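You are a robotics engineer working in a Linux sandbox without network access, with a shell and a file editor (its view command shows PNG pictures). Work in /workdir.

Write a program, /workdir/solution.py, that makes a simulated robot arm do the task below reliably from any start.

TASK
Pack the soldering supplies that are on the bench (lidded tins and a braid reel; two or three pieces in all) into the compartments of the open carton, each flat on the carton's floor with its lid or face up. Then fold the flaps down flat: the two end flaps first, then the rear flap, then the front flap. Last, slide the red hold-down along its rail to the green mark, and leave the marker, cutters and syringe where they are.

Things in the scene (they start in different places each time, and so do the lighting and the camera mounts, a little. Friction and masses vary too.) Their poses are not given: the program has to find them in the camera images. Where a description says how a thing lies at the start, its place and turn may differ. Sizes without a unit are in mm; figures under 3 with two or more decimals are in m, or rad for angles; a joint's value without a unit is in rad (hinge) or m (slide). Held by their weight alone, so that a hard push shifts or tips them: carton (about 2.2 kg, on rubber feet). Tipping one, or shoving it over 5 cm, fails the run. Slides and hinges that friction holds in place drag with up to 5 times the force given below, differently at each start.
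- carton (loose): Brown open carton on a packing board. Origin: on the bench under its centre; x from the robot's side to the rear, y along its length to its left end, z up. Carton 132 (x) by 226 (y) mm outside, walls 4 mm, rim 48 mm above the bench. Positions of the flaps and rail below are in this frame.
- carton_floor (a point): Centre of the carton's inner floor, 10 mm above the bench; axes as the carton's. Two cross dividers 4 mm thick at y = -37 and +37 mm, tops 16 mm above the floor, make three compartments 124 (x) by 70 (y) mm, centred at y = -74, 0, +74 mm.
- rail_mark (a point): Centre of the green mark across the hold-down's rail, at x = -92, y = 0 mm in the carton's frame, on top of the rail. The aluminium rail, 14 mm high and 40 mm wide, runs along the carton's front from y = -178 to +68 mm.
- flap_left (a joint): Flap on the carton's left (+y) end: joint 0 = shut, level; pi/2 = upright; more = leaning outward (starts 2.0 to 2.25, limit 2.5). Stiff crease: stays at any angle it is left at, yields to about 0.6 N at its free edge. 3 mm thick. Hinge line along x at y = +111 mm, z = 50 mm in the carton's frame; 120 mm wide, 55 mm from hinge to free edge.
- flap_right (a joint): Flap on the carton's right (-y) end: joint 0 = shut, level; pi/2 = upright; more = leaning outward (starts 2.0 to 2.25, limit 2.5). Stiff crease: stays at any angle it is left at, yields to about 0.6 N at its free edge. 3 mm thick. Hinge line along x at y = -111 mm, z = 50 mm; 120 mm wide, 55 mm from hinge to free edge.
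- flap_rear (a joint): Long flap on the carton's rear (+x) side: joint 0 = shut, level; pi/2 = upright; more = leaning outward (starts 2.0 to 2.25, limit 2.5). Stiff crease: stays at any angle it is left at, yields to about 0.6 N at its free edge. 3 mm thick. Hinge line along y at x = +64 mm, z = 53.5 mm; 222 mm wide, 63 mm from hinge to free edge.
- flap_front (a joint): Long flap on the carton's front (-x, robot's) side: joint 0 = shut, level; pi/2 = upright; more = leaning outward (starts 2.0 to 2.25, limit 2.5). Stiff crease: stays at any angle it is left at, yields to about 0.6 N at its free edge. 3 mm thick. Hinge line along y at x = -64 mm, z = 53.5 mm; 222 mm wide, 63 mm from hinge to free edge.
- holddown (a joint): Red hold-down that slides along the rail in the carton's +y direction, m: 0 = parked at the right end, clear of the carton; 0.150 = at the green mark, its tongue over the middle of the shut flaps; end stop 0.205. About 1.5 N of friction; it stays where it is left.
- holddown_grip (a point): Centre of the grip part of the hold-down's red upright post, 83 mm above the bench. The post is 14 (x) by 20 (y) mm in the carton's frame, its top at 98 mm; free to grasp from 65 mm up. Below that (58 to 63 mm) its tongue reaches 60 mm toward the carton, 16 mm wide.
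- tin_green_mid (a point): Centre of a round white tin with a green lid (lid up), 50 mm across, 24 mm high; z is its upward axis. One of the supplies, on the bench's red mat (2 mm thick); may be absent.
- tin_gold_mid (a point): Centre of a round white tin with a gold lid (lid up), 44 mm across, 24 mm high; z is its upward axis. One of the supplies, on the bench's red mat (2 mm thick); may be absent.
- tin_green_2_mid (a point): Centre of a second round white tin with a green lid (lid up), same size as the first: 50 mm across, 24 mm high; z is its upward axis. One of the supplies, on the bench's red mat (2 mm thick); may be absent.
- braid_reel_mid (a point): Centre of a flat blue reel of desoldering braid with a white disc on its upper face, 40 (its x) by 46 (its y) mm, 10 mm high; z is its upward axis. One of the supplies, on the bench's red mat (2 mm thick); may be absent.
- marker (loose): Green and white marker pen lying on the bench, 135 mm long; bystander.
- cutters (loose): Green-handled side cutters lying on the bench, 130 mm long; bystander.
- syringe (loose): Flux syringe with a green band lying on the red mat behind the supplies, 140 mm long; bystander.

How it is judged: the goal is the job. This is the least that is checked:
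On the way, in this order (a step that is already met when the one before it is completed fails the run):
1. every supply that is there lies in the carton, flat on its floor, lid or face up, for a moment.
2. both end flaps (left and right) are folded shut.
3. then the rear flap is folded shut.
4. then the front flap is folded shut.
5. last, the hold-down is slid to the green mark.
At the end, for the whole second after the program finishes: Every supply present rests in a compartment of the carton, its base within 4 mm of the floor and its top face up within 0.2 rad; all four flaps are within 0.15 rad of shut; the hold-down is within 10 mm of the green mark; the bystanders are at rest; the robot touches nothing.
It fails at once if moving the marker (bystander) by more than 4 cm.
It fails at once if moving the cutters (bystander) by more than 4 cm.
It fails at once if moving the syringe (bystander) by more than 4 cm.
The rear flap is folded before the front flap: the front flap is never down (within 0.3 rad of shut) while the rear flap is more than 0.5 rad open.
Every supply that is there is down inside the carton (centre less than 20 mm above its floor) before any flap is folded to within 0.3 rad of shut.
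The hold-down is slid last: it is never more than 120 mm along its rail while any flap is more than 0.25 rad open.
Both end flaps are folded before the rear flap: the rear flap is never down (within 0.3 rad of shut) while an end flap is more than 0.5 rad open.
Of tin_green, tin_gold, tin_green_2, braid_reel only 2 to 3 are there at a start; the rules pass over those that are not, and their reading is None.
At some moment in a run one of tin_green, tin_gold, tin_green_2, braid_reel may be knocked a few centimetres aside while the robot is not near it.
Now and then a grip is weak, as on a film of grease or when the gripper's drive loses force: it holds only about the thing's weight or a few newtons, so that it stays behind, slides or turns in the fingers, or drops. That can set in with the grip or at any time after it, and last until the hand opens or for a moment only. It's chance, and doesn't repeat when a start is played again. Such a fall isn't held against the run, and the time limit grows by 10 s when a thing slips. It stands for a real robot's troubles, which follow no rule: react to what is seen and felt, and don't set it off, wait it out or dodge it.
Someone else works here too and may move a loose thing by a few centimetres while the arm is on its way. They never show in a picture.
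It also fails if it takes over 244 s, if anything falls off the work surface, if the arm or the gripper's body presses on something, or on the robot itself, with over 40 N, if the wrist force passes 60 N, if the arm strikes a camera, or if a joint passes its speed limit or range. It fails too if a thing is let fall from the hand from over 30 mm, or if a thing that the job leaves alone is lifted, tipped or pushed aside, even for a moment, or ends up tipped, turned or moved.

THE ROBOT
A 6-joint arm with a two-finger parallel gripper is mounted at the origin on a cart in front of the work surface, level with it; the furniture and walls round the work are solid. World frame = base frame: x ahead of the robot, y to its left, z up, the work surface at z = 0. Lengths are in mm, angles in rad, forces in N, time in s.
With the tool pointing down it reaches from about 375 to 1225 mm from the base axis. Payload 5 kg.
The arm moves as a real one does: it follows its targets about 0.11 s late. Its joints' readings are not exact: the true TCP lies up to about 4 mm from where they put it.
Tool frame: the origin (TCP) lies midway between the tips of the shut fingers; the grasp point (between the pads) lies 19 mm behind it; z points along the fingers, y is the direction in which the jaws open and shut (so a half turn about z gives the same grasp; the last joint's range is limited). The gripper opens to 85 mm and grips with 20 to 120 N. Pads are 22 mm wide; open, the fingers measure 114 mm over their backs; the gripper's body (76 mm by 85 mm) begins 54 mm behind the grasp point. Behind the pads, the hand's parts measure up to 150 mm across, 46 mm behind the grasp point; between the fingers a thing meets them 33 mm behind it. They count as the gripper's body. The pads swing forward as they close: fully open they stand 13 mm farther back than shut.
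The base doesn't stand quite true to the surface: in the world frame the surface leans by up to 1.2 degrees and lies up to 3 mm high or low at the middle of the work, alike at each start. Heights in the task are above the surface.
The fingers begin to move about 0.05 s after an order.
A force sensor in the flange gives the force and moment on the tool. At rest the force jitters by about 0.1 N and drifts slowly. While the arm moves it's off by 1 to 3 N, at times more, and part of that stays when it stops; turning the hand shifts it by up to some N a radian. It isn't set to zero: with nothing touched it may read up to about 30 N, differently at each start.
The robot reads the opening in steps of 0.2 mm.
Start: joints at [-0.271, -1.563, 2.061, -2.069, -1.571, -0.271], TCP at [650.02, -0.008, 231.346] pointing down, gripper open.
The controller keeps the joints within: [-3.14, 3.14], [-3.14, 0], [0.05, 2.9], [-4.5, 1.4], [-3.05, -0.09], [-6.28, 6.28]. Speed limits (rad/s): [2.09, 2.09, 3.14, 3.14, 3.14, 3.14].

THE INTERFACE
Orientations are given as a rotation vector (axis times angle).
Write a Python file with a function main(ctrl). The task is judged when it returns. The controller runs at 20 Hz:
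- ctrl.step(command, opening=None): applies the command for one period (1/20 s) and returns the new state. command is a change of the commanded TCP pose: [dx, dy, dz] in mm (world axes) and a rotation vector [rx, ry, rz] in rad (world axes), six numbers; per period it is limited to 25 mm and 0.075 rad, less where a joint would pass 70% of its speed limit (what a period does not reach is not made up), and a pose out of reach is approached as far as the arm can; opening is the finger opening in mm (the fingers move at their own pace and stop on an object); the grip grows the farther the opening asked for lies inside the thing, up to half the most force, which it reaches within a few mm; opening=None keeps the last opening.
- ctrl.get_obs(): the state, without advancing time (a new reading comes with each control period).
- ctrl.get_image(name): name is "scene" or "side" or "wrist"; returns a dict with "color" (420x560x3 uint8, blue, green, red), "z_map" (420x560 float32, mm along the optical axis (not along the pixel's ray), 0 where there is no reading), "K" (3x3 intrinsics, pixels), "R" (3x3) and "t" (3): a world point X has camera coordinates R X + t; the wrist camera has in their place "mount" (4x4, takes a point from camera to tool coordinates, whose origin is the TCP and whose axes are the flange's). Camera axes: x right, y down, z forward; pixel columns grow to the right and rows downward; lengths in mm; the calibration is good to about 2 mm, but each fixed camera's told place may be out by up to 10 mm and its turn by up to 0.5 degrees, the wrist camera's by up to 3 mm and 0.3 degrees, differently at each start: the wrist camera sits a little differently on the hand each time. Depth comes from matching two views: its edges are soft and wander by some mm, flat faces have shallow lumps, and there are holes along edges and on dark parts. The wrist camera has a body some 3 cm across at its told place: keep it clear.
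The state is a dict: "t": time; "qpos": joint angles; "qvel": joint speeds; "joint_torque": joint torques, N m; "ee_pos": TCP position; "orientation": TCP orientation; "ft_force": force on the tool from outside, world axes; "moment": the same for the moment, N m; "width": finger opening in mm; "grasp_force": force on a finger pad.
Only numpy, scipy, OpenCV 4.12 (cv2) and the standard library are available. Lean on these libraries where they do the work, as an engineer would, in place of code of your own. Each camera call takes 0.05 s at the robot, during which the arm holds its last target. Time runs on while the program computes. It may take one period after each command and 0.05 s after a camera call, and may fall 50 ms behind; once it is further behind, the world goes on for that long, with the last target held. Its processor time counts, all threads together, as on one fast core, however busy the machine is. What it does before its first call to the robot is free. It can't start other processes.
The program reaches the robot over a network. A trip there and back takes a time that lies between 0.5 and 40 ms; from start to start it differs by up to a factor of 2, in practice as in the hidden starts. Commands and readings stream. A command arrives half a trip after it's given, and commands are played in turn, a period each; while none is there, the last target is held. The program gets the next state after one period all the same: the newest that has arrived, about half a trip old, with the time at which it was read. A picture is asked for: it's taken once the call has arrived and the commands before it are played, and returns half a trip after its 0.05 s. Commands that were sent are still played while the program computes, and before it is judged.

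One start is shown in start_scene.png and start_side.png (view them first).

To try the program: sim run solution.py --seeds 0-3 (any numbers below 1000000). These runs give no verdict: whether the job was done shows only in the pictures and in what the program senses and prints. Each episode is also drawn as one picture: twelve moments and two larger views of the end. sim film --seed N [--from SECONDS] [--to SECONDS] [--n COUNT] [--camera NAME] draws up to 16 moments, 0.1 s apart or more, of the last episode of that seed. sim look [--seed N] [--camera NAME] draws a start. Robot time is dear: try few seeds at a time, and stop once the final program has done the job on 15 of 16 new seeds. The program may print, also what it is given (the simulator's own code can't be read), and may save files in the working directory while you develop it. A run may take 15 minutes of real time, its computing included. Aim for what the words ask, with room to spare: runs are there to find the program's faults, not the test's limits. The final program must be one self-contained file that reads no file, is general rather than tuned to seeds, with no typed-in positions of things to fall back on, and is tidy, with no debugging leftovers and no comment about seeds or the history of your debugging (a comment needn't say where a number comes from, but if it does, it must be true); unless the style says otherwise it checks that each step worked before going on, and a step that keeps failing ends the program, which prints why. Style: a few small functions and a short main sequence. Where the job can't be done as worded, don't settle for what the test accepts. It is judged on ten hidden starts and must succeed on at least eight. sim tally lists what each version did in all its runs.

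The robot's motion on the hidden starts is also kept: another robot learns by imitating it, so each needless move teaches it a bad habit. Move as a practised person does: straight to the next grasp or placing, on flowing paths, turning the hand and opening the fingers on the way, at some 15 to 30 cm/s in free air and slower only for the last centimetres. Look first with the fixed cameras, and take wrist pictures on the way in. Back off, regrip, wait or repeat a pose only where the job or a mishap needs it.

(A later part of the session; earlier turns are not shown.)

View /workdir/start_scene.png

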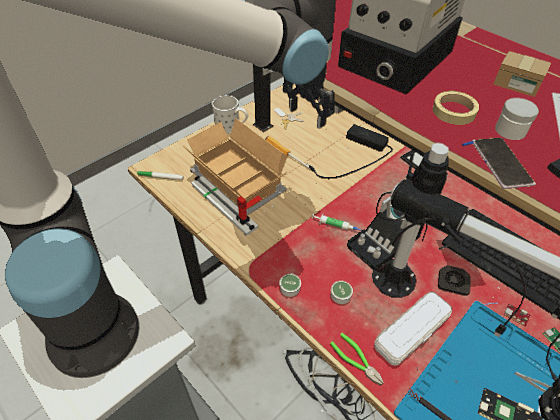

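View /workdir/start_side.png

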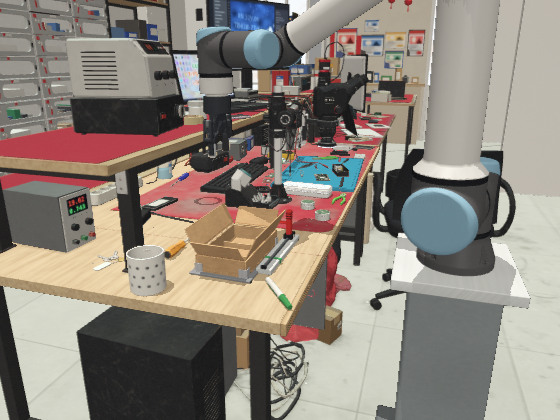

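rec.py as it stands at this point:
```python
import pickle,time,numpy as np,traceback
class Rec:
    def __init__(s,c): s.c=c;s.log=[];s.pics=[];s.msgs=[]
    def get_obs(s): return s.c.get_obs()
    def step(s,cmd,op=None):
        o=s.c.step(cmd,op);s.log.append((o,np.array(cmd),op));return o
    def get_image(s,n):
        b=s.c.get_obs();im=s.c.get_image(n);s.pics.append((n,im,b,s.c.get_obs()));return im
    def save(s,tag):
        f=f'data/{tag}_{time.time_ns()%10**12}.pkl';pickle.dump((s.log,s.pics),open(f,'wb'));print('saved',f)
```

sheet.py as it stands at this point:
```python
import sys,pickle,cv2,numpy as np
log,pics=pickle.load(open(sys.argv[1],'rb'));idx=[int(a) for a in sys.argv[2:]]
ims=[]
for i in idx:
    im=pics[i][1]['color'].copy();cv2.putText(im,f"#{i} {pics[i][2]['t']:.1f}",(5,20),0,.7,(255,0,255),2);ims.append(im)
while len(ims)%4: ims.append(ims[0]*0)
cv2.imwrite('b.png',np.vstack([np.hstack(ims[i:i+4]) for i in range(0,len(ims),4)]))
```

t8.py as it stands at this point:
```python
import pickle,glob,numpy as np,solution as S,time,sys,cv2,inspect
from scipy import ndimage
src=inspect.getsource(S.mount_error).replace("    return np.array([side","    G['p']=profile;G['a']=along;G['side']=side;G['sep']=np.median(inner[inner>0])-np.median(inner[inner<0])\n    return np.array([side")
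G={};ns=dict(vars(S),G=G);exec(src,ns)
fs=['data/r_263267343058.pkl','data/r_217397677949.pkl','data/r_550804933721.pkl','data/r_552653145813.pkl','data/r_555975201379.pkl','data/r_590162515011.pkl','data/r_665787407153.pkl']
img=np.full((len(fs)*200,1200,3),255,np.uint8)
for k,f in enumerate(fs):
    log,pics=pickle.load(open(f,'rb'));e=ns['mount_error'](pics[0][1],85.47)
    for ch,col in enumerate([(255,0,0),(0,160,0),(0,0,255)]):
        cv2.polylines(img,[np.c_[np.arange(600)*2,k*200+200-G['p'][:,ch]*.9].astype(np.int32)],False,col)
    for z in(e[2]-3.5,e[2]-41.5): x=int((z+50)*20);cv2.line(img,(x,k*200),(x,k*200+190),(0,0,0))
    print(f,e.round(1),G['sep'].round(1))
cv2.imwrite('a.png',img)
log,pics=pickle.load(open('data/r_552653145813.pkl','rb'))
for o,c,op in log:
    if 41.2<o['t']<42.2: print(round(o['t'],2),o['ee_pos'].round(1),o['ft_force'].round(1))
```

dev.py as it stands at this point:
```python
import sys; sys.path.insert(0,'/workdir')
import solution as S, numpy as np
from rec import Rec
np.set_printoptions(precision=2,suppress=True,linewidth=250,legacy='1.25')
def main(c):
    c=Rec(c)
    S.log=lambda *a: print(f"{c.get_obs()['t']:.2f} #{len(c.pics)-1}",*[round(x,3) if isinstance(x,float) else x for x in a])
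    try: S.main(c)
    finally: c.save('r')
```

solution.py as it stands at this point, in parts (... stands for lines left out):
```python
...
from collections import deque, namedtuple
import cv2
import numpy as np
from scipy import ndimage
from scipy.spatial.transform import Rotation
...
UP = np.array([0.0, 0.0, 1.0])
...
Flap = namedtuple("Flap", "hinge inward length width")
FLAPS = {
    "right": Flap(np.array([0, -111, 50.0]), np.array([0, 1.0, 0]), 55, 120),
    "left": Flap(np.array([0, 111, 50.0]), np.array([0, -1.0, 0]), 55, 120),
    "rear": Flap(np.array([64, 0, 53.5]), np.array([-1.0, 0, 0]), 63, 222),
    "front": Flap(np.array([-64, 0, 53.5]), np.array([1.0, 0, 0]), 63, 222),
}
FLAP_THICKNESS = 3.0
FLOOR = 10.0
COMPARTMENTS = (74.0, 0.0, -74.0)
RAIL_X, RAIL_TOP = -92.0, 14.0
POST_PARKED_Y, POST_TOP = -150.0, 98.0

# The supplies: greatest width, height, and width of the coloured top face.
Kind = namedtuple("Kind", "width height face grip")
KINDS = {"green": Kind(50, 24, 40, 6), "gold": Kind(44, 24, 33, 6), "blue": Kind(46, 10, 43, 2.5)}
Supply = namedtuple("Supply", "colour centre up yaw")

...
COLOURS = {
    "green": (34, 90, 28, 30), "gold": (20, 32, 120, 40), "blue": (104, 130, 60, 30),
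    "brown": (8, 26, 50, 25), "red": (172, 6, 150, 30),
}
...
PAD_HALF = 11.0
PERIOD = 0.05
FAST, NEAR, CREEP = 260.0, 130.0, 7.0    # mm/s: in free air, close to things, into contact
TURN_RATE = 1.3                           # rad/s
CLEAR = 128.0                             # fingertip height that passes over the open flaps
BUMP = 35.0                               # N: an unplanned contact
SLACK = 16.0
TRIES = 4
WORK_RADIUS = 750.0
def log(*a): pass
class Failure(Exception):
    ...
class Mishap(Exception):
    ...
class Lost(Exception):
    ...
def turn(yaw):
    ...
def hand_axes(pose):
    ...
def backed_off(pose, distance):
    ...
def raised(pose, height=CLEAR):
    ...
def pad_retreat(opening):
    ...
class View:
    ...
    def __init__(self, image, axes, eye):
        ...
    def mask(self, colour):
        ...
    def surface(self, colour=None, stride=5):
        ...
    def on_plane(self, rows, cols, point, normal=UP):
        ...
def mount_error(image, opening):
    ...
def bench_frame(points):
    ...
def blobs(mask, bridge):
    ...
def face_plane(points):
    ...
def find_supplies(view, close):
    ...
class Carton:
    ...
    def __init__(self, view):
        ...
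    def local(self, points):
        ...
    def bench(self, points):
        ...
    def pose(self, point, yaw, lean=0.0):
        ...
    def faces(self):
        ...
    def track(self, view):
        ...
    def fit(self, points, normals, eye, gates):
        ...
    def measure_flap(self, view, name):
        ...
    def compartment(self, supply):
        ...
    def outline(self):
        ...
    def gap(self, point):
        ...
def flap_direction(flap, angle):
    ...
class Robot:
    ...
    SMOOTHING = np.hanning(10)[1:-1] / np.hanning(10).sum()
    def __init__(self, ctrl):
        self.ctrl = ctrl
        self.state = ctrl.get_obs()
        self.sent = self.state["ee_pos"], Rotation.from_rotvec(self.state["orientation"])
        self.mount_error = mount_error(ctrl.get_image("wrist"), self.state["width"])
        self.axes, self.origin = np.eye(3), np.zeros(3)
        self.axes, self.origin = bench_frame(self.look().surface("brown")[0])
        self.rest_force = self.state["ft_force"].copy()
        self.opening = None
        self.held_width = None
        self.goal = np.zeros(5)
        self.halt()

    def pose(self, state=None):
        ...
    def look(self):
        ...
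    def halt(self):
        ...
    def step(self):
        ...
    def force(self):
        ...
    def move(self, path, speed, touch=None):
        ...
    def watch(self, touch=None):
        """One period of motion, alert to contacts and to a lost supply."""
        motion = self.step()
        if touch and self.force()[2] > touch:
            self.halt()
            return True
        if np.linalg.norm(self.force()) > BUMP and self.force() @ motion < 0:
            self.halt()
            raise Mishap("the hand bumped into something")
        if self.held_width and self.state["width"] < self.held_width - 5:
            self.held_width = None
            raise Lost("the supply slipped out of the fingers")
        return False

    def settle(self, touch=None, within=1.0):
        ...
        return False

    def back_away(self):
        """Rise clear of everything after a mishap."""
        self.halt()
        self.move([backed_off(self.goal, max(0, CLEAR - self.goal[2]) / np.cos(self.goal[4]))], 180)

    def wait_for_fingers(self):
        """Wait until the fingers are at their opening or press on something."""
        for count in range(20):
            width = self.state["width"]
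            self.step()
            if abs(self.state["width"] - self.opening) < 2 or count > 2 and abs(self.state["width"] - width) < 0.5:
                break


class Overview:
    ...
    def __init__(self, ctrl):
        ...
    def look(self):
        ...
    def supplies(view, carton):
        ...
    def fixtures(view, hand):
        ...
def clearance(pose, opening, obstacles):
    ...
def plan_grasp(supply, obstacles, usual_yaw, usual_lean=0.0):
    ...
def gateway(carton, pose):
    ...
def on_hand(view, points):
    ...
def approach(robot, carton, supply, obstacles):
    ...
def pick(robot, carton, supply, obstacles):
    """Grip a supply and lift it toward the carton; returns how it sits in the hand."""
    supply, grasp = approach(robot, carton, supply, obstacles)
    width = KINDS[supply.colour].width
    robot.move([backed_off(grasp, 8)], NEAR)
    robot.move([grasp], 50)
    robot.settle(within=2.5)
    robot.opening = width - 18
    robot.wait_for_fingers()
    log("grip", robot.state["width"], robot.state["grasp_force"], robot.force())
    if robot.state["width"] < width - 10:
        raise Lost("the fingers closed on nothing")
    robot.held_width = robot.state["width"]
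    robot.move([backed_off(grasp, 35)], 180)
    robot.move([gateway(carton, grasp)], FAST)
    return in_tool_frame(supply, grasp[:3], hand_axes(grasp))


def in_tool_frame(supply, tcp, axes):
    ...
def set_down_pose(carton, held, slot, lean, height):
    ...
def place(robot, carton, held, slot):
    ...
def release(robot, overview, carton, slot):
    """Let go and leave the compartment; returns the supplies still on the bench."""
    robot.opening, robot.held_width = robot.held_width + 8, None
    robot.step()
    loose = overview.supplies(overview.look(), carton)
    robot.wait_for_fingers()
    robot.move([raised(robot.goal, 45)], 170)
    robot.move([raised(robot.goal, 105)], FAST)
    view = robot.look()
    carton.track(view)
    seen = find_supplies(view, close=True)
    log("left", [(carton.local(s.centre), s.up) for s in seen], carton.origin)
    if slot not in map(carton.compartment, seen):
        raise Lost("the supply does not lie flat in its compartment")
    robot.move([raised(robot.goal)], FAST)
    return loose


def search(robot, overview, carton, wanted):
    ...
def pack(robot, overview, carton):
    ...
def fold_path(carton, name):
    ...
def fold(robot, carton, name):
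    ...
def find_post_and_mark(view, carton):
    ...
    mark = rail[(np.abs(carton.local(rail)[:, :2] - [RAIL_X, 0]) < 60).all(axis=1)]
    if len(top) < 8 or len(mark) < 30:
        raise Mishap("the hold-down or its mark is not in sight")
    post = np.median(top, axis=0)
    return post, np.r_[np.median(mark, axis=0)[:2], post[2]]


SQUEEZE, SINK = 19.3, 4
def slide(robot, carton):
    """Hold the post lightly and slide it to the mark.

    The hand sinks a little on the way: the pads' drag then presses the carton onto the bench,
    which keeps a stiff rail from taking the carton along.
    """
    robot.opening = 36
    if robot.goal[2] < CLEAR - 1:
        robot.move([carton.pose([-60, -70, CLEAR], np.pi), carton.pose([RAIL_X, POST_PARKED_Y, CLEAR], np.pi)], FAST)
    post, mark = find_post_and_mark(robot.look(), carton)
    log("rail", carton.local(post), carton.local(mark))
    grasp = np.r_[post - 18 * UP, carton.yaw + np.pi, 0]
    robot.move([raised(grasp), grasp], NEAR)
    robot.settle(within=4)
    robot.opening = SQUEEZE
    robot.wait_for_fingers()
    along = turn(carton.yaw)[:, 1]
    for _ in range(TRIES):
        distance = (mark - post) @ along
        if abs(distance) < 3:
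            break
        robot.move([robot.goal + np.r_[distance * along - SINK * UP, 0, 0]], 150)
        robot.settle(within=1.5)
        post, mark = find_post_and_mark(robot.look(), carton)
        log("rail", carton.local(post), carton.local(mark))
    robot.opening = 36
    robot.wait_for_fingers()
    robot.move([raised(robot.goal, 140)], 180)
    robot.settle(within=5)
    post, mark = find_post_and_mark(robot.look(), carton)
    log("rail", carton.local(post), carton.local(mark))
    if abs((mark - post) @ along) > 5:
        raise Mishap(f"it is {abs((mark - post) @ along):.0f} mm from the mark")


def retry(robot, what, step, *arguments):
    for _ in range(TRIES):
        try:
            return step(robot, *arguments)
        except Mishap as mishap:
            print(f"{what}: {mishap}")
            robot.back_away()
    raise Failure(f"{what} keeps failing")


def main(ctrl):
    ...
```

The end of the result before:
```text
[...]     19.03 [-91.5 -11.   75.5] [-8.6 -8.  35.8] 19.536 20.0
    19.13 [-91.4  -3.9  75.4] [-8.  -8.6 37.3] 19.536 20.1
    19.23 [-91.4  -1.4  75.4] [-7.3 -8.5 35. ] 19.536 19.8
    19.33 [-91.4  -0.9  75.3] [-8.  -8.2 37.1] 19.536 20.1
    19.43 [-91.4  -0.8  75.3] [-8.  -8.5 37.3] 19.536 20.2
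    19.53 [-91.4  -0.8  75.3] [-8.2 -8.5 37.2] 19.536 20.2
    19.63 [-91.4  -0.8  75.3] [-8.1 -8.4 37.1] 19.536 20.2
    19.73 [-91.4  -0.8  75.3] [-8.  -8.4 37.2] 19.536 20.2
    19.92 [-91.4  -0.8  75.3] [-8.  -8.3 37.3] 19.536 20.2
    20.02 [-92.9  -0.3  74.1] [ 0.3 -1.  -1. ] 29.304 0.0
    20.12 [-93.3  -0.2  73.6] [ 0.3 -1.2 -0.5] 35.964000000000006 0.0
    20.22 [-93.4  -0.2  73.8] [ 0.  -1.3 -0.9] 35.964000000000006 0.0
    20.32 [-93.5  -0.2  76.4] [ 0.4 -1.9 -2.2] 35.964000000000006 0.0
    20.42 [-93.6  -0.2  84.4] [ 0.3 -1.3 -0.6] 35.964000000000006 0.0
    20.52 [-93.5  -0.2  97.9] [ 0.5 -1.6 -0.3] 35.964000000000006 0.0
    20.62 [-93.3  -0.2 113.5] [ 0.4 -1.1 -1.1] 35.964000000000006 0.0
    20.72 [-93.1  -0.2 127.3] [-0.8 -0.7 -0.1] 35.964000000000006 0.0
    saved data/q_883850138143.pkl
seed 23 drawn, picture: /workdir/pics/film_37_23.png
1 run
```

```bash
cd /workdir; python3 - <<'E'
s=open('solution.py').read()
a=s.index("SQUEEZE, SINK");b=s.index("def retry(")
s=s[:a]+'''def slide(robot, carton):
    """Hold the post lightly and slide it to the mark.

    The hand sinks a little on the way: the pads' drag then presses the carton onto the bench,
    which keeps a stiff rail from taking the carton along.
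    """
    robot.opening = POST_WIDTH + SLACK
    if robot.goal[2] < CLEAR - 1:
        robot.move([carton.pose([-60, -70, CLEAR], np.pi), carton.pose([RAIL_X, POST_PARKED_Y, CLEAR], np.pi)], FAST)
    post, mark = find_post_and_mark(robot.look(), carton)
    log("rail", carton.local(post), carton.local(mark))
    grasp, along = np.r_[post - 18 * UP, carton.yaw + np.pi, 0], turn(carton.yaw)[:, 1]
    robot.move([raised(grasp), grasp], NEAR)
    robot.settle(within=4)
    robot.set_fingers(POST_WIDTH - 0.3)
    try:
        for _ in range(3):
            robot.move(robot.goal + [[0, 0, -1, 0, 0], [*((mark - post) @ along * along - 3 * UP), 0, 0]], 150)
            robot.settle(within=2.5)
            post, mark = find_post_and_mark(robot.look(), carton)
            log("rail", carton.local(post), carton.local(mark), robot.state["grasp_force"])
            if abs((mark - post) @ along) < 4:
                break
        else:
            raise Mishap("it does not come to the mark")
    finally:
        robot.set_fingers(POST_WIDTH + SLACK)
    robot.move([raised(robot.goal)], 180)
    robot.settle()


'''+s[b:]
s=s.replace("POST_PARKED_Y, POST_TOP = -150.0, 98.0","POST_PARKED_Y, POST_TOP, POST_WIDTH = -150.0, 98.0, 20.0")
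s=s.replace('''    def wait_for_fingers(self):
        """Wait until the fingers are at their opening or press on something."""
''','''    def set_fingers(self, opening):
        """Move the fingers until they are at the opening or press on something."""
        self.opening = opening
''')
s=s.replace("    robot.opening = width - 18\n    robot.wait_for_fingers()","    robot.set_fingers(width - 18)")
s=s.replace("    robot.wait_for_fingers()\n    robot.move([raised(robot.goal, 45)]","    robot.set_fingers(robot.opening)\n    robot.move([raised(robot.goal, 45)]")
open('solution.py','w').write(s)
import pickle,numpy as np
log,pics=pickle.load(open('data/r_555975201379.pkl','rb'))
for o,c,op in log:
    if 3.1<o['t']<4.4 or 6.5<o['t']<7.5: print(round(o['t'],2),o['ee_pos'].round(1),o['ft_force'].round(1),round(o['width'],1),round(o['grasp_force'],1))
E
sim run dev.py --seeds 27-34 > o.txt; grep -v -E ' (pick|place|down|left|fold|angle|grip) ' o.txt | cut -c1-250
```

```text
3.12 [565.4 -52.8   9.8] [-1.1 -4.7  5.1] 65.9 0.0
3.17 [565.4 -52.8   9. ] [-1.4 -4.9  5.7] 65.9 0.0
3.22 [565.4 -52.8   8.6] [-1.8 -4.8  5.2] 62.4 0.0
3.27 [565.5 -52.8   8.4] [-1.4 -4.5  5.6] 55.3 0.0
3.32 [565.5 -52.9   8.3] [-13.4  -0.2  50.2] 48.2 43.3
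3.37 [566.  -53.1   8.7] [-3.  -4.4 16.5] 47.5 60.2
3.42 [566.  -53.1   8.7] [-2.9 -4.5 15.6] 47.5 60.2
3.47 [566.  -53.1   8.7] [-2.7 -4.4 15.7] 47.5 60.2
3.52 [565.9 -53.    8.7] [-1.1 -5.   8.3] 47.5 62.7
3.57 [565.6 -52.9   8.8] [-1.9 -5.3  4.7] 48.6 24.2
3.62 [565.4 -52.8   9.7] [-1.4 -5.3  4.2] 49.3 5.0
3.67 [565.3 -52.8  11.8] [-1.4 -4.4  4. ] 49.5 2.2
3.72 [565.2 -52.7  15.5] [-1.2 -4.7  3.9] 49.5 1.7
3.77 [565.1 -52.7  21. ] [-0.9 -4.4  3.6] 49.5 0.9
3.82 [565.1 -52.6  28.2] [-0.5 -4.   4.3] 47.7 0.0
3.87 [565.1 -52.6  36.8] [-0.1 -4.1  4.6] 40.0 0.0
3.92 [565.1 -52.6  46.3] [-2.7 -4.4  6.4] 32.9 0.0
3.97 [566.4 -53.   49.8] [ 0.1 -4.2 12.9] 32.0 0.0
4.02 [566.2 -53.   44.6] [-1.1 -4.9  3.2] 32.0 0.0
4.07 [565.2 -52.7  41.2] [-1.  -5.   2.8] 32.0 0.0
4.12 [564.7 -52.5  41.4] [-1.4 -5.1  4. ] 32.0 0.0
4.17 [564.6 -52.4  44.5] [-1.9 -5.1  4.1] 32.0 0.0
4.22 [564.6 -52.4  49.8] [-1.3 -4.8  3.6] 32.0 0.0
4.27 [564.7 -52.4  56.7] [-1.2 -4.2  5. ] 32.0 0.0
4.32 [564.7 -52.4  64.8] [-2.1 -5.   4.9] 32.0 0.0
4.37 [564.8 -52.4  73.4] [-1.4 -4.3  5.1] 32.0 0.0
6.53 [564.8 -52.7   8.4] [-1.3 -5.1  5.6] 55.3 0.0
6.58 [564.8 -52.7   8.4] [-12.2  -0.7  49.5] 48.2 43.3
6.63 [565.3 -52.9   8.8] [-2.6 -4.6 16.4] 47.5 60.2
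6.68 [565.3 -52.9   8.8] [-2.7 -4.6 15.6] 47.5 60.1
6.73 [565.3 -52.9   8.8] [-2.6 -4.6 15.5] 47.5 60.1
6.78 [565.3 -52.9   8.8] [-0.8 -5.2 11.3] 47.5 60.5
6.83 [565.1 -52.8   8.9] [-1.4 -5.2  4.4] 47.5 61.6
6.88 [564.8 -52.7   9.7] [-0.8 -5.9  3.9] 47.5 61.6
6.93 [564.6 -52.6  11.8] [-0.8 -5.2  4.6] 47.5 61.6
6.98 [564.5 -52.6  15.5] [-1.8 -4.9  4.4] 47.5 61.6
7.03 [564.4 -52.5  21. ] [-1.1 -4.1  4.3] 47.5 61.6
7.08 [564.4 -52.5  28.2] [-0.9 -4.4  4.1] 47.5 61.6
7.13 [564.4 -52.5  36.8] [-1.3 -5.1  4.7] 47.5 61.6
7.18 [564.4 -52.5  46.4] [-0.1 -5.8  4.4] 47.5 61.6
7.23 [564.4 -52.4  56.8] [-2.2 -5.6  5. ] 47.5 61.6
7.28 [564.4 -52.4  67.6] [-1.6 -5.1  4.2] 47.5 61.6
7.33 [564.3 -52.3  78.8] [-1.2 -5.   3.2] 47.5 61.6
7.38 [564.3 -52.2  90.1] [-1.3 -6.4  4.8] 47.5 61.6
7.43 [564.3 -51.7 101.2] [-1.3 -4.5  5.6] 47.5 61.6
7.48 [564.3 -50.1 111.4] [-1.2 -7.4  5.6] 47.5 61.6
seed 27: ran (40.0 s, 0.06 s of it while the program computed)
  peaks (forces smoothed over 0.04 s; joint_speed as a share of its limit): {'wrist_N': 21.42, 'joint_speed': 0.44}; upsets: ['tin_green was moved 32 mm at 1.7 s']
  printed:
    23.47 #23 pressed True -0.952 [-3.81  1.82 11.52]
    27.06 #25 pressed True -0.499 [-2.87 -0.36  9.78]
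    30.99 #27 pressed True -0.404 [-2.75 -0.38  6.27]
    34.12 #29 pressed True -0.399 [-4.21  0.2  10.36]
    35.21 #31 rail [ -93.7  -136.63   96.47] [-98.28  -0.98  96.47]
    37.68 #32 rail [-93.74  -2.72  97.  ] [-111.88   -0.65   97.  ] 9.187
    done
    saved data/r_25191914199.pkl
seed 28: ran (34.39 s)
  peaks (forces smoothed over 0.04 s; joint_speed as a share of its limit): {'wrist_N': 19.46, 'joint_speed': 0.49}; upsets: ['tin_gold knocked at 29.8 s']
  printed:
    17.47 #17 pressed True -1.459 [-2.19  1.61  5.72]
    21.05 #19 pressed True -0.75 [-0.76 -0.83  5.32]
    25.13 #21 pressed True -1.112 [-5.86 -0.44 10.97]
    28.52 #23 pressed True -0.708 [-1.57  0.64  5.77]
    29.66 #25 rail [ -93.64 -135.99   96.36] [-98.54  -1.77  96.36]
    32.12 #26 rail [-93.58  -3.4   96.42] [-111.92   -1.11   96.42] 8.782
    done
    saved data/r_9595225343.pkl
seed 29: ran (41.37 s)
  peaks (forces smoothed over 0.04 s; joint_speed as a share of its limit): {'wrist_N': 21.49, 'joint_speed': 0.49}; upsets: ['tin_green_2 knocked at 20.5 s']
  printed:
    24.94 #23 pressed True -0.258 [-1.28  0.39  6.18]
    28.44 #25 pressed True -0.189 [-2.01  0.11  5.28]
    32.40 #27 pressed True -0.469 [-4.69 -0.4  11.75]
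    35.56 #29 pressed True -0.176 [-3.04  0.19  8.15]
    36.61 #31 rail [ -93.4  -144.65   97.39] [-99.71  -3.48  97.39]
    39.09 #32 rail [-94.52  -4.16  97.14] [-111.52   -0.97   97.14] 8.812
    done
    saved data/r_40690645664.pkl
seed 30: ran (40.8 s, 0.07 s of it while the program computed)
  peaks (forces smoothed over 0.04 s; joint_speed as a share of its limit): {'wrist_N': 20.44, 'joint_speed': 0.46}
  printed:
    23.73 #23 pressed True -1.001 [-1.62  1.2   5.56]
    27.22 #25 pressed True -0.633 [-1.28 -0.64  5.32]
    31.21 #27 pressed True -1.128 [-4.47 -0.55  9.68]
    34.39 #29 pressed True -0.649 [-4.04 -0.41  9.4 ]
    35.53 #31 rail [ -92.95 -143.36   97.04] [-99.32  -1.47  97.04]
    38.00 #32 rail [-94.16  -3.06  96.36] [-112.01    1.47   96.36] 8.547
    38.47 #33 rail [-93.77   1.91  96.41] [-111.89    1.59   96.41] 9.194
    done
    saved data/r_38667392147.pkl
seed 31: ran (42.62 s, 0.06 s of it while the program computed)
  peaks (forces smoothed over 0.04 s; joint_speed as a share of its limit): {'wrist_N': 18.83, 'joint_speed': 0.48}; upsets: ['tin_green was moved 18 mm at 1.2 s']
  printed:
    25.62 #23 pressed True -2.065 [-1.76  1.22  5.14]
    29.36 #25 pressed True -1.866 [-2.82 -2.52  7.13]
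    33.35 #27 pressed True -1.481 [-6.05 -0.19 10.58]
    36.68 #29 pressed True -1.709 [-2.66 -0.01  7.73]
    37.83 #31 rail [ -94.46 -142.52   96.35] [-97.74   1.18  96.35]
    40.30 #32 rail [-94.05  -0.35  96.88] [-111.47    2.25   96.88] 8.698
    done
    saved data/r_113375448242.pkl
seed 32: ran (34.29 s)
  peaks (forces smoothed over 0.04 s; joint_speed as a share of its limit): {'wrist_N': 22.09, 'joint_speed': 0.52}
  printed:
    17.51 #17 pressed True 0.403 [-3.76  0.18  9.79]
    21.07 #19 pressed True 0.297 [-4.61 -0.31 10.4 ]
    24.87 #21 pressed True 0.166 [-4.04 -0.09  9.89]
    27.97 #23 pressed True 0.501 [-4.98 -0.14 10.32]
    29.07 #25 rail [ -92.66 -134.69   97.34] [-98.29  -2.04  97.34]
    31.49 #26 rail [-93.63  -3.73  97.32] [-110.57    0.87   97.32] 8.749
    32.02 #27 rail [-93.73   1.57  97.2 ] [-110.92    0.5    97.2 ] 9.545
    done
    saved data/r_121285281800.pkl
seed 33: ran (39.28 s)
  peaks (forces smoothed over 0.04 s; joint_speed as a share of its limit): {'wrist_N': 19.58, 'joint_speed': 0.54}; upsets: ['tin_green was moved 18 mm at 2.0 s']
  printed:
    23.26 #23 pressed True 0.099 [-2.8   0.57  5.9 ]
    26.79 #25 pressed True -0.1 [-2.63  0.07  7.94]
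    30.57 #27 pressed True -0.109 [-2.92 -0.05  7.06]
    33.51 #29 pressed True 0.103 [-4.11 -0.18  8.84]
    34.59 #31 rail [ -93.14 -140.19   97.57] [-97.77  -1.93  97.57]
    37.01 #32 rail [-93.53  -3.48  97.38] [-111.33   -0.44   97.38] 8.791
    done
    saved data/r_145197166333.pkl
seed 34: ran (33.91 s)
  peaks (forces smoothed over 0.04 s; joint_speed as a share of its limit): {'wrist_N': 23.99, 'joint_speed': 0.49}
  printed:
    17.53 #17 pressed True -0.507 [-2.46  0.81  5.48]
    20.93 #19 pressed True -0.288 [-4.19 -0.64  9.91]
    24.75 #21 pressed True -0.154 [-5.81 -0.53 11.1 ]
    28.01 #23 pressed True -0.428 [-5.85 -0.07 13.08]
    29.11 #25 rail [ -92.97 -144.44   96.25] [-97.91   2.33  96.25]
    31.63 #26 rail [-93.78   1.2   96.61] [-111.61    2.51   96.61] 9.227
    done
    saved data/r_118751050287.pkl
seed 27 drawn, picture: /workdir/pics/film_45_27.png
seed 28 drawn, picture: /workdir/pics/film_45_28.png
seed 29 drawn, picture: /workdir/pics/film_45_29.png
seed 30 drawn, picture: /workdir/pics/film_45_30.png
seed 31 drawn, picture: /workdir/pics/film_45_31.png
seed 32 drawn, picture: /workdir/pics/film_45_32.png
seed 33 drawn, picture: /workdir/pics/film_45_33.png
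seed 34 drawn, picture: /workdir/pics/film_45_34.png
8 run
```

```bash
cd /workdir; cat > plot.py <<'E'
import pickle,numpy as np,cv2,sys
log,pics=pickle.load(open(sys.argv[1],'rb'))
t=np.array([o['t'] for o,_,_ in log]);P=np.array([o['ee_pos'] for o,_,_ in log]);W=np.array([o['width'] for o,_,_ in log]);F=np.array([o['ft_force'] for o,_,_ in log])
v=np.linalg.norm(np.diff(P,axis=0),axis=1)/np.diff(t)
img=np.full((1300,1900,3),255,np.uint8);sx=1880/t[-1]
for y in range(0,301,50): cv2.line(img,(0,400-y),(1900,400-y),(220,220,220));cv2.putText(img,str(y),(0,400-y),0,.4,(0,0,0))
for s in range(0,int(t[-1]),2): cv2.putText(img,str(s),(int(s*sx),420),0,.4,(0,0,0))
for p in pics: cv2.line(img,(int(p[2]['t']*sx),390),(int(p[2]['t']*sx),405),(0,0,255))
for tt,y,c in((t[1:],v,(0,0,0)),(t,P[:,2],(255,0,0)),(t,W,(0,160,0))): cv2.polylines(img,[np.c_[tt*sx,400-y].astype(np.int32)],False,c)
cv2.polylines(img,[np.c_[(P[:,1]+400)*1.6,900-P[:,2]*1.6].astype(np.int32)],False,(0,0,0))
cv2.polylines(img,[np.c_[(P[:,0]-300)*1.6+1200,900-P[:,2]*1.6].astype(np.int32)],False,(0,0,0))
cv2.polylines(img,[np.c_[(P[:,1]+400)*1.6,1300-(P[:,0]-380)*1.2].astype(np.int32)],False,(0,0,0))
cv2.imwrite('a.png',img)
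E
python3 plot.py data/r_38667392147.pkl
```

View /workdir/a.png

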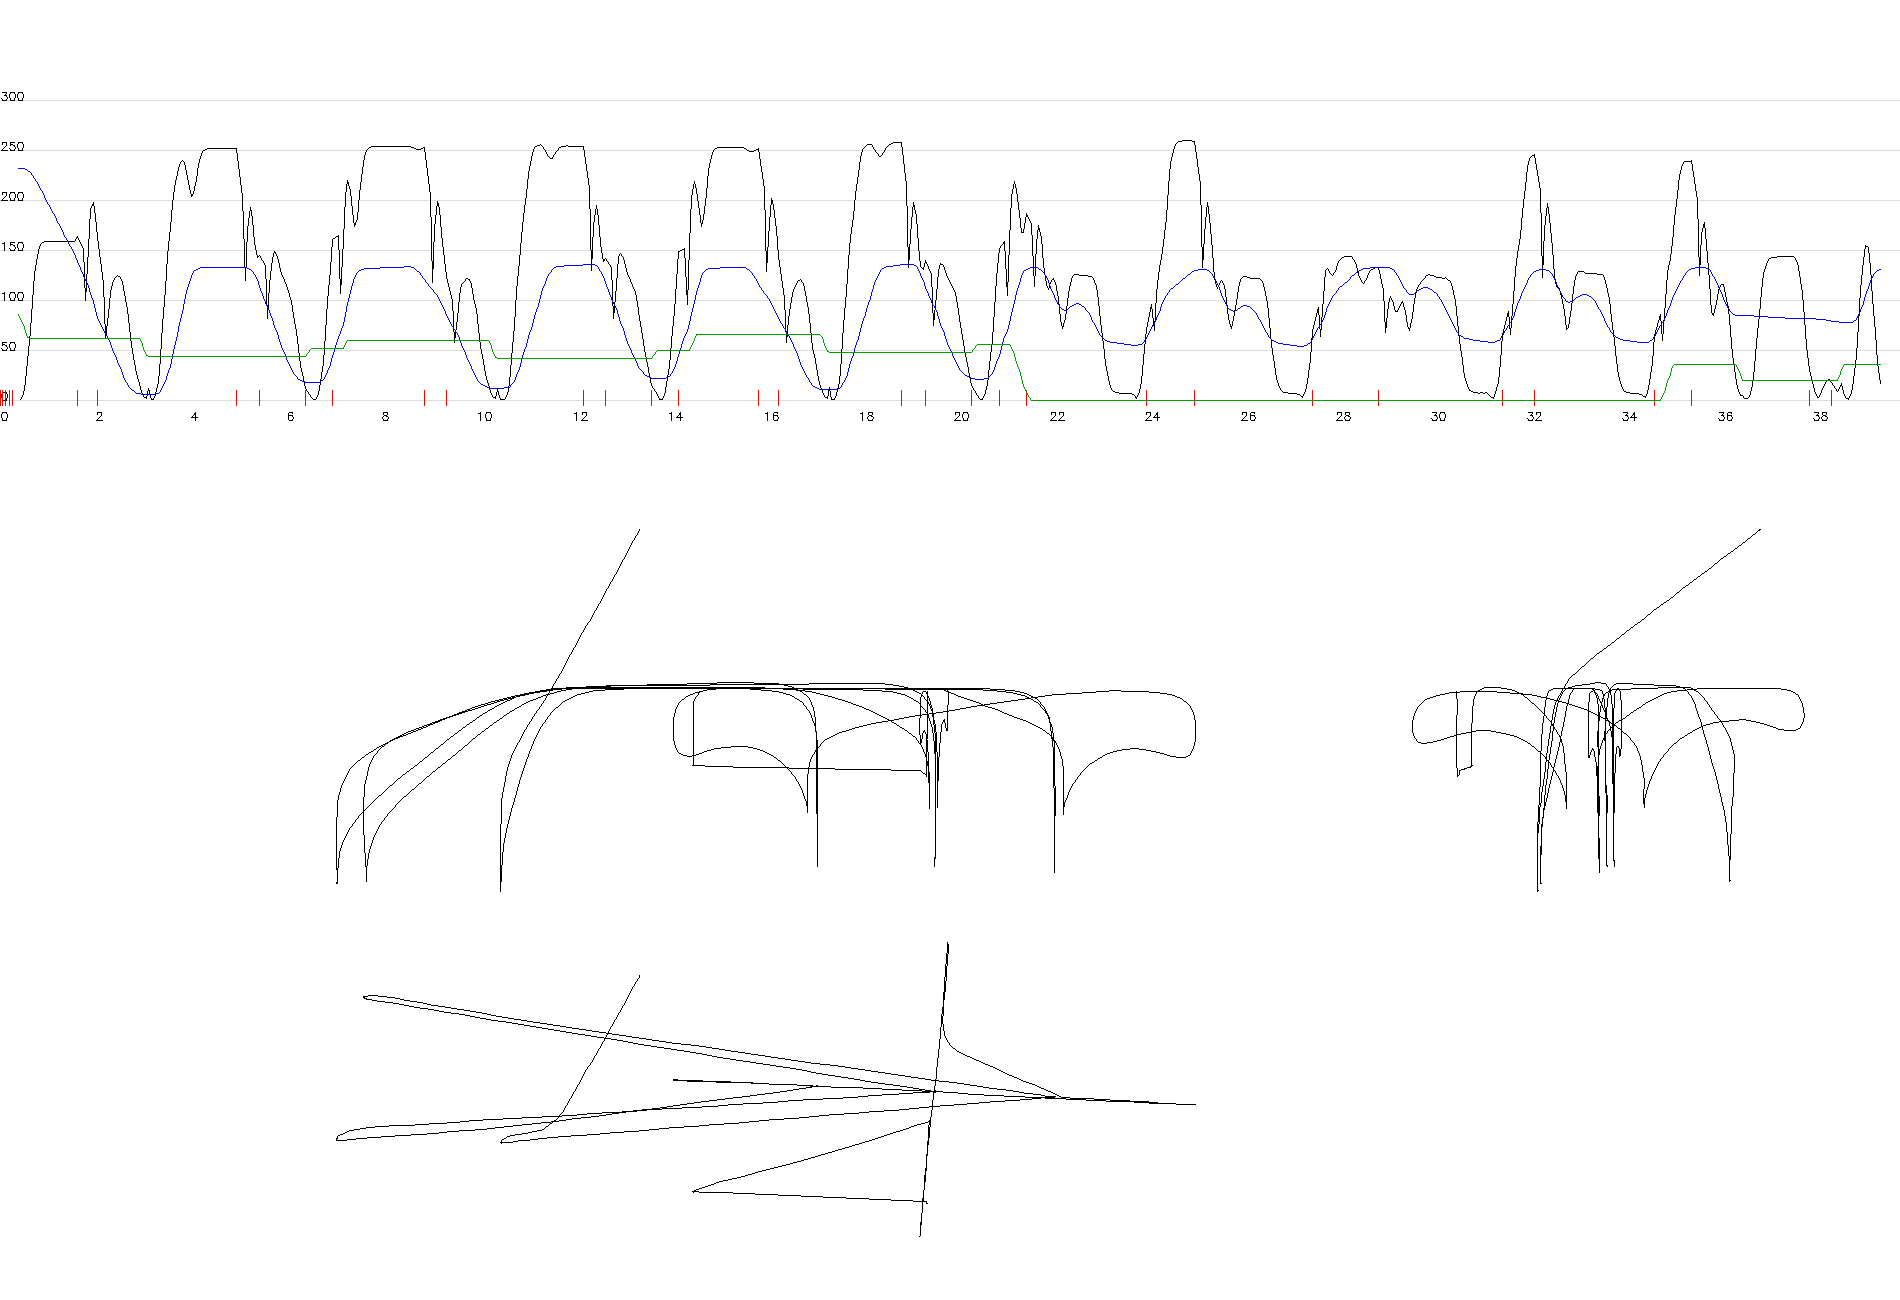

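```bash
cd /workdir; python3 - <<'E'
s=open('solution.py').read()
def rep(a,b,n=1):
    global s
    assert s.count(a)>=1,a
    s=s.replace(a,b)
rep('''        self.halt()
        self.move([backed_off(self.goal, max(0''','''        self.move([backed_off(self.goal, max(0''')
rep('''            robot.move(robot.goal + [[0, 0, -1, 0, 0], [*((mark - post) @ along * along - 3 * UP), 0, 0]], 150)
''','''            distance = (mark - post) @ along
            distance += 2.5 * np.sign(distance)    # the fingers give a little
            robot.move(robot.goal + [[0, 0, -1, 0, 0], [*(distance * along - 3 * UP), 0, 0]], 150)
''')
rep("if abs((mark - post) @ along) < 4:","if abs((mark - post) @ along) < 4.5:")
open('solution.py','w').write(s)
E
cat > dev3.py <<'E'
import sys; sys.path.insert(0,'/workdir')
import solution as S, numpy as np
from rec import Rec
np.set_printoptions(precision=2,suppress=True,linewidth=250,legacy='1.25')
class Drop(Rec):
    def setup(s,ca,rng): s.ca=ca;s.rng=rng;s.at=rng.uniform(-300,40);s.left=0;s.n=0;s.carry=0;s.prev=0;s.which=rng.integers(1,3)
    ca=None
    def step(s,cmd,op=None):
        if s.ca:
            o=s.get_obs();hold=o['grasp_force']>30
            if hold and not s.prev: s.carry+=1
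            s.prev=hold
            if s.n==0 and hold and s.carry==s.which and o['ee_pos'][2]>60 and s.ca.local(o['ee_pos'])[1]>s.at:
                s.n=1;s.left=5;s.w=o['width']+3.5;print('DROP at',round(o['t'],2),s.ca.local(o['ee_pos']))
            if s.left: s.left-=1;op=s.w
        return super().step(cmd,op)
def main(c):
    c=Drop(c)
    S.log=lambda *a: print(f"{c.get_obs()['t']:.2f} #{len(c.pics)-1}",*[round(x,3) if isinstance(x,float) else x for x in a])
    r,o=S.Robot(c),S.Overview(c);ca=S.Carton(r.look())
    c.setup(ca,np.random.default_rng(int(ca.origin[0]/3)))
    try: S.pack(r,o,ca);print('packed')
    except S.Failure as e: print('FAIL',e)
    finally: c.save('d')
E
sim run dev3.py --seeds 40-47 > o.txt; grep -v -E ' (pick|place|down|left|fold|angle|grip) |drawn' o.txt | sed "s/Supply(colour=//g; s/array//g" | cut -c1-400
```

```text
seed 40: ran (10.87 s)
  peaks (forces smoothed over 0.04 s; joint_speed as a share of its limit): {'wrist_N': 14.18, 'joint_speed': 0.5}
  printed:
    DROP at 5.58 [-21.19  19.62 134.37]
    the supply slipped out of the fingers; looking for the supplies again
    6.89 #9 search ['green', centre=([ 447.94, -340.41,   11.66]), up=([0., 0., 1.]), yaw=0.8221419301153261), 'gold', centre=([ 403.79, -235.  ,   11.36]), up=([0., 0., 1.]), yaw=0.8212132858432154)]
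    7.90 #11 search ['green', centre=([ 447.94, -340.41,   11.66]), up=([0., 0., 1.]), yaw=0.8221419301153261), 'gold', centre=([ 403.79, -235.  ,   11.36]), up=([0., 0., 1.]), yaw=0.8212132858432154)]
    9.56 #13 search ['green', centre=([ 447.94, -340.41,   11.66]), up=([0., 0., 1.]), yaw=0.8221419301153261), 'gold', centre=([ 403.79, -235.  ,   11.36]), up=([0., 0., 1.]), yaw=0.8212132858432154)]
    FAIL only 2 of the 3 supplies can be found
    saved data/d_77623324836.pkl
seed 41: ran (24.82 s)
  peaks (forces smoothed over 0.04 s; joint_speed as a share of its limit): {'wrist_N': 15.66, 'joint_speed': 0.49}; upsets: ['tin_green was moved 15 mm at 1.6 s']
  printed:
    packed
    saved data/d_106615404222.pkl
seed 42: ran (16.9 s, 0.06 s of it while the program computed)
  peaks (forces smoothed over 0.04 s; joint_speed as a share of its limit): {'wrist_N': 14.77, 'joint_speed': 0.51}
  printed:
    DROP at 11.72 [ -32.09 -123.61  134.76]
    the supply slipped out of the fingers; looking for the supplies again
    13.03 #15 search ['green', centre=([579.47, 115.79,  22.62]), up=([ 0.01, -0.01,  1.  ]), yaw=1.5132237108754)]
    13.88 #17 search ['green', centre=([579.47, 115.79,  22.62]), up=([ 0.01, -0.01,  1.  ]), yaw=1.5132237108754)]
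    15.53 #19 search ['green', centre=([579.47, 115.79,  22.62]), up=([ 0.01, -0.01,  1.  ]), yaw=1.5132237108754)]
    FAIL only 1 of the 2 supplies can be found
    saved data/d_90497153394.pkl
seed 43: ran (19.85 s)
  peaks (forces smoothed over 0.04 s; joint_speed as a share of its limit): {'wrist_N': 13.01, 'joint_speed': 0.48}
  printed:
    the supply slipped out of the fingers; looking for the supplies again
    4.83 #8 search ['gold', centre=([ 510.63, -286.07,   12.81]), up=([ 0.01, -0.01,  1.  ]), yaw=0.917278366631363), 'green', centre=([ 427.71, -278.62,    8.75]), up=([0., 0., 1.]), yaw=0.8434604014833559)]
    packed
    saved data/d_120970413300.pkl
seed 44: ran (26.27 s)
  peaks (forces smoothed over 0.04 s; joint_speed as a share of its limit): {'wrist_N': 15.97, 'joint_speed': 0.49}
  printed:
    packed
    saved data/d_156092445751.pkl
seed 45: ran (10.37 s)
  peaks (forces smoothed over 0.04 s; joint_speed as a share of its limit): {'wrist_N': 13.9, 'joint_speed': 0.49}
  printed:
    DROP at 5.35 [-19.62 -54.81 136.2 ]
    the supply slipped out of the fingers; looking for the supplies again
    6.64 #9 search ['green', centre=([ 510.2 , -262.4 ,   11.62]), up=([0., 0., 1.]), yaw=1.4741170544803495)]
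    7.42 #11 search ['green', centre=([ 510.2 , -262.4 ,   11.62]), up=([0., 0., 1.]), yaw=1.4741170544803495)]
    9.07 #13 search ['green', centre=([ 510.2 , -262.4 ,   11.62]), up=([0., 0., 1.]), yaw=1.4741170544803495)]
    FAIL only 1 of the 2 supplies can be found
    saved data/d_121964991561.pkl
seed 46: ran (16.26 s)
  peaks (forces smoothed over 0.04 s; joint_speed as a share of its limit): {'wrist_N': 13.82, 'joint_speed': 0.45}
  printed:
    packed
    saved data/d_151920025207.pkl
seed 47: stopped at 6.10 s: the force at the wrist passed 60 N (6.1 s)
  peaks (forces smoothed over 0.04 s; joint_speed as a share of its limit): {'wrist_N': 60.59, 'joint_speed': 0.51}
  printed:
    DROP at 5.48 [ -1.19  73.76 103.33]
    the supply slipped out of the fingers; looking for the supplies again
    saved data/d_147927006681.pkl
8 run
```

```bash
cd /workdir; python3 sheet.py data/d_77623324836.pkl 8 10 12 11; cp b.png c1.png; python3 sheet.py data/d_90497153394.pkl 14 16 18 17; cp b.png c2.png; python3 sheet.py data/d_121964991561.pkl 8 10 12 11; python3 -c "
import cv2,numpy as np
cv2.imwrite('a.png',np.vstack([cv2.imread(f) for f in ('c1.png','c2.png','b.png')]))
import pickle
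log,pics=pickle.load(open('data/d_147927006681.pkl','rb'))
for o,c,op in log[-16:]: print(round(o['t'],2),o['ee_pos'].round(1),o['ft_force'].round(1),round(o['width'],1),round(o['grasp_force'],1))
log,pics=pickle.load(open('data/d_120970413300.pkl','rb'))
for o,c,op in log:
  if 3.2<o['t']<4.3: print(round(o['t'],2),o['ee_pos'].round(1),o['ft_force'].round(1),round(o['width'],1),round(o['grasp_force'],1))
"
```

View /workdir/a.png

```text
5.27 [565.6 161.7 129.8] [-7.7  3.8  4.7] 48.6 24.2
5.32 [568.3 168.3 126.3] [-8.2  4.8  5.3] 49.3 5.7
5.37 [570.2 172.8 121.1] [-7.   4.1  4.5] 49.5 3.6
5.42 [571.3 175.4 114.5] [-6.9  4.   4.4] 47.3 62.5
5.53 [571.8 177.3  99.1] [-8.5  2.3  1.4] 47.3 61.6
5.58 [572.1 177.5  95.1] [-8.3  2.6  5.4] 50.2 0.0
5.63 [572.7 177.6  89.4] [-7.4  3.2  4.9] 50.8 0.0
5.68 [572.9 177.7  82.4] [-7.2  2.7  4.1] 50.8 0.0
5.73 [573.  177.8  75. ] [-7.5  2.3  4.1] 50.8 0.0
5.78 [573.1 177.8  67.7] [-7.7  2.7  3.7] 50.8 0.0
5.83 [573.1 177.8  60.8] [-8.1  3.4  3.7] 47.3 0.0
5.88 [573.2 177.7  54.3] [-7.6  3.3  3.5] 40.0 0.0
5.93 [573.2 177.6  48.1] [-8.4  2.8  3. ] 33.1 0.0
5.98 [573.2 177.6  42.4] [-8.4  3.5  3.3] 32.0 0.0
6.03 [573.1 177.5  37.6] [-7.4  3.2  2.6] 32.0 0.0
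6.08 [574.1 177.5  35.3] [-33.1   1.8  87.2] 32.0 42.0
3.23 [ 510.5 -286.5   15.7] [ 4.8  7.7 -3.7] 59.9 0.0
3.28 [ 510.5 -286.7   14.4] [ 4.9  7.7 -3.5] 59.9 0.0
3.33 [ 510.5 -286.8   13.6] [ 4.9  7.2 -3.9] 59.9 0.0
3.38 [ 510.5 -286.9   13.2] [ 4.9  7.5 -3.5] 56.4 0.0
3.43 [ 510.5 -287.    13. ] [ 4.6  7.5 -3.4] 49.3 0.0
3.48 [ 510.6 -287.    12.9] [-0.9 14.4 29. ] 42.2 42.2
3.53 [ 510.9 -287.3   13.3] [4.2 8.8 5.7] 41.5 59.7
3.58 [ 510.9 -287.3   13.3] [4.3 8.5 4.7] 41.5 59.7
3.63 [ 510.9 -287.3   13.3] [ 5.7  7.2 -2.1] 41.5 61.0
3.68 [ 510.8 -287.2   13.2] [ 5.4  7.5 -1.6] 41.5 61.1
3.73 [ 510.6 -286.9   13.4] [ 4.9  7.8 -4.9] 42.8 14.5
3.78 [ 510.5 -286.7   14.2] [ 4.8  8.1 -4.6] 43.5 2.6
3.83 [ 510.5 -286.3   16.3] [ 4.5  7.5 -4.6] 43.5 2.0
3.88 [ 510.4 -285.6   20. ] [ 4.8  7.2 -4.5] 43.5 1.5
3.93 [ 510.5 -284.4   25.3] [ 4.2  7.  -3.8] 43.5 0.8
3.98 [ 510.7 -282.4   32. ] [ 4.5  6.4 -3.3] 41.1 0.0
4.03 [ 511.2 -279.    39.5] [ 3.3  6.8 -3.9] 33.3 0.0
4.08 [ 512.1 -273.9   47.2] [ 3.5  6.5 -2.7] 26.6 0.0
4.13 [ 513.1 -267.1   54.8] [ 4.4  7.4 -3.1] 26.0 0.0
4.18 [ 514.4 -259.2   62.3] [ 4.9  7.4 -3.6] 26.0 0.0
4.23 [ 515.6 -250.9   69.7] [ 5.9  7.2 -4.1] 26.0 0.0
4.28 [ 516.7 -243.2   77.2] [ 5.5  8.1 -3.6] 26.0 0.0
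```

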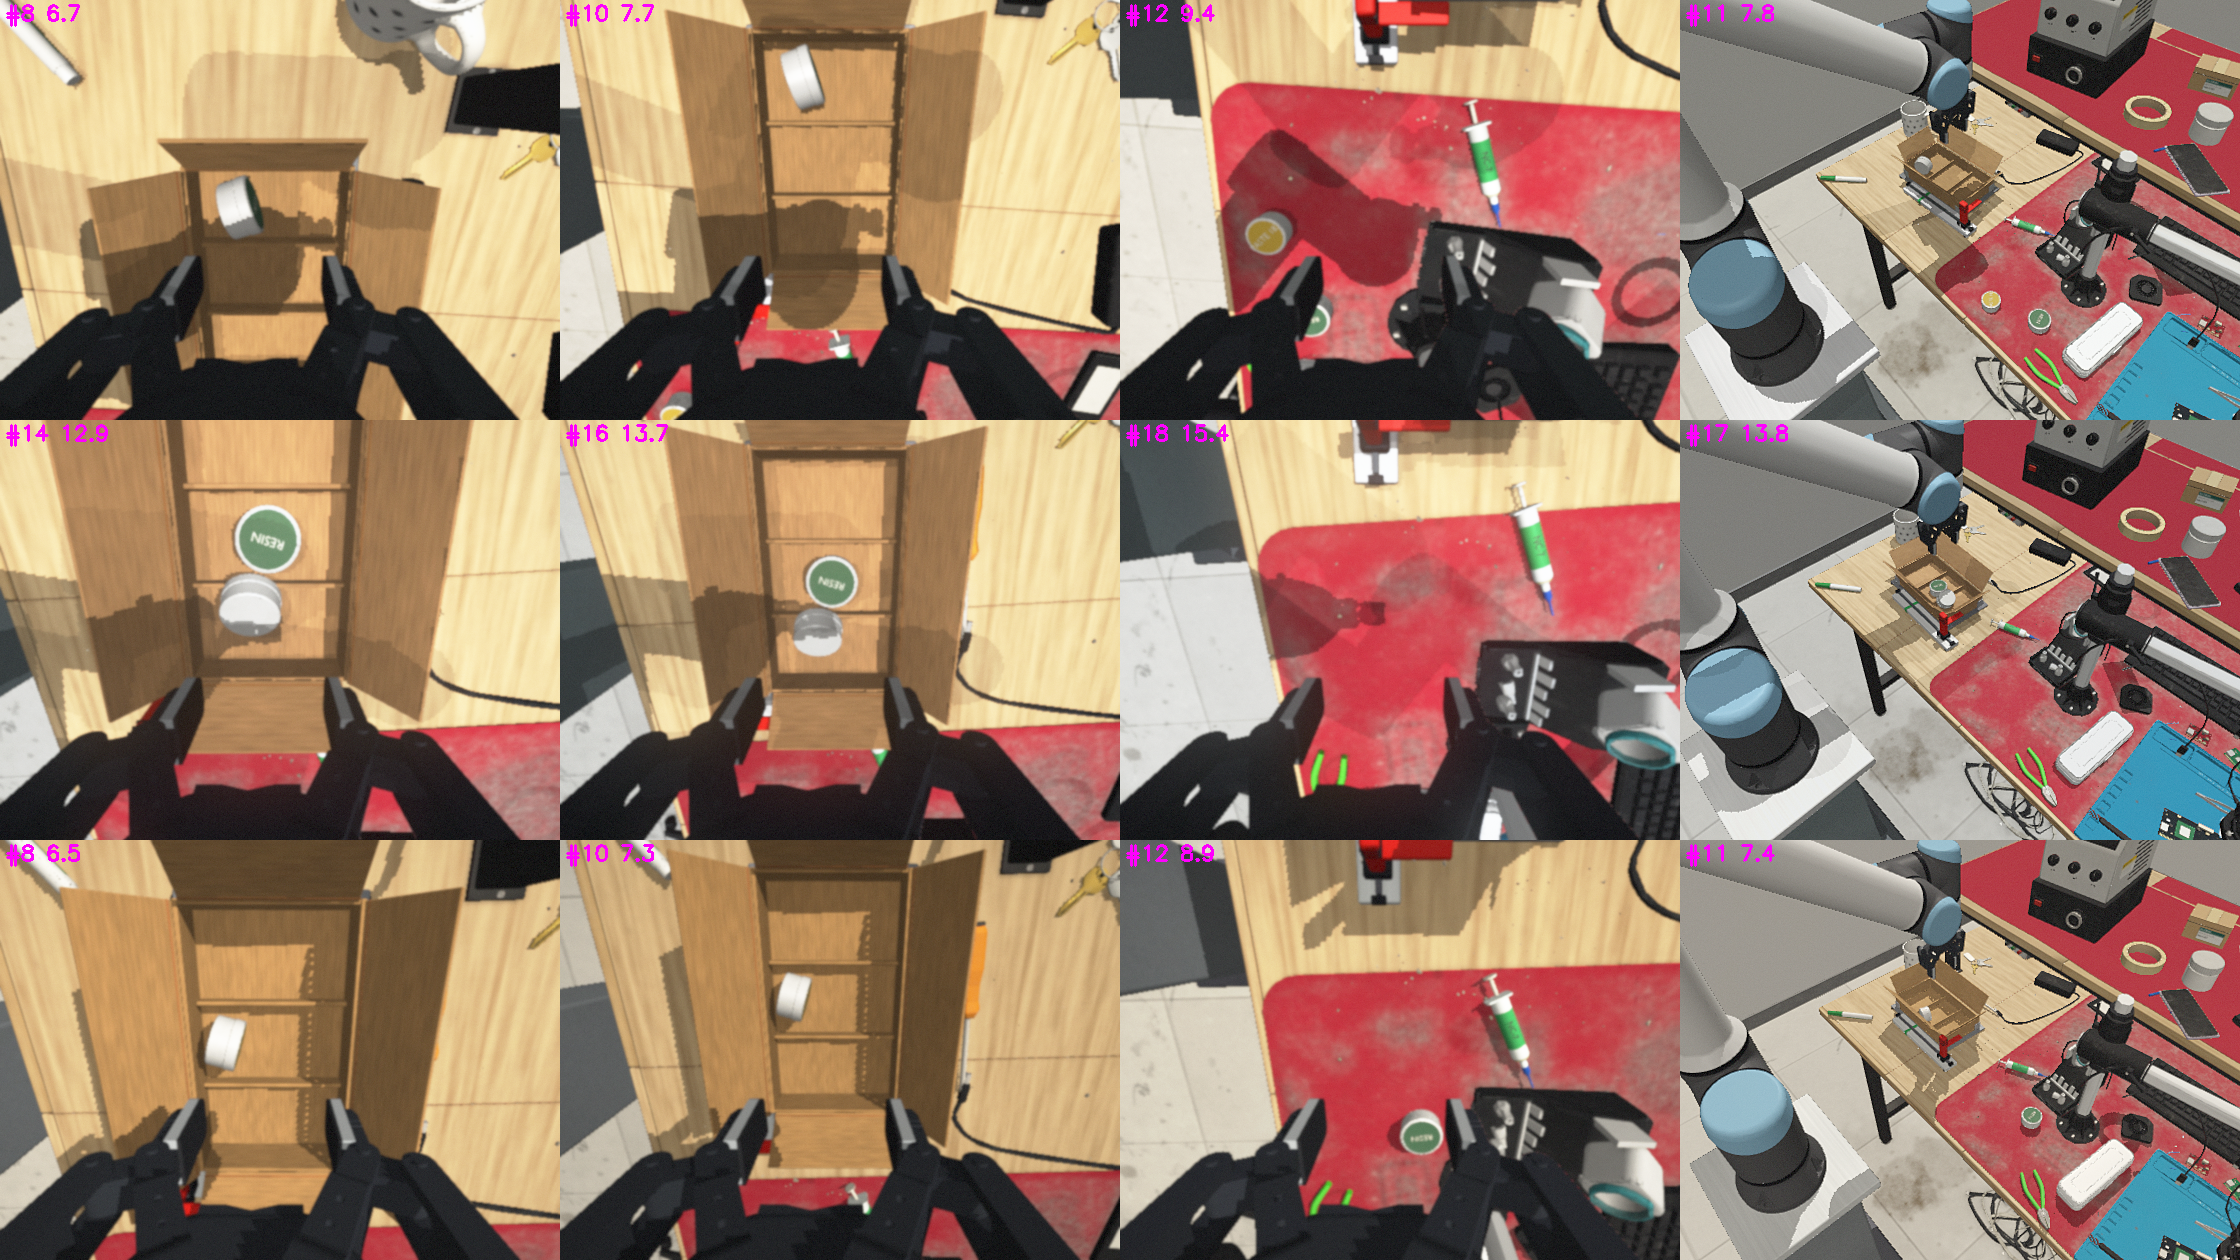

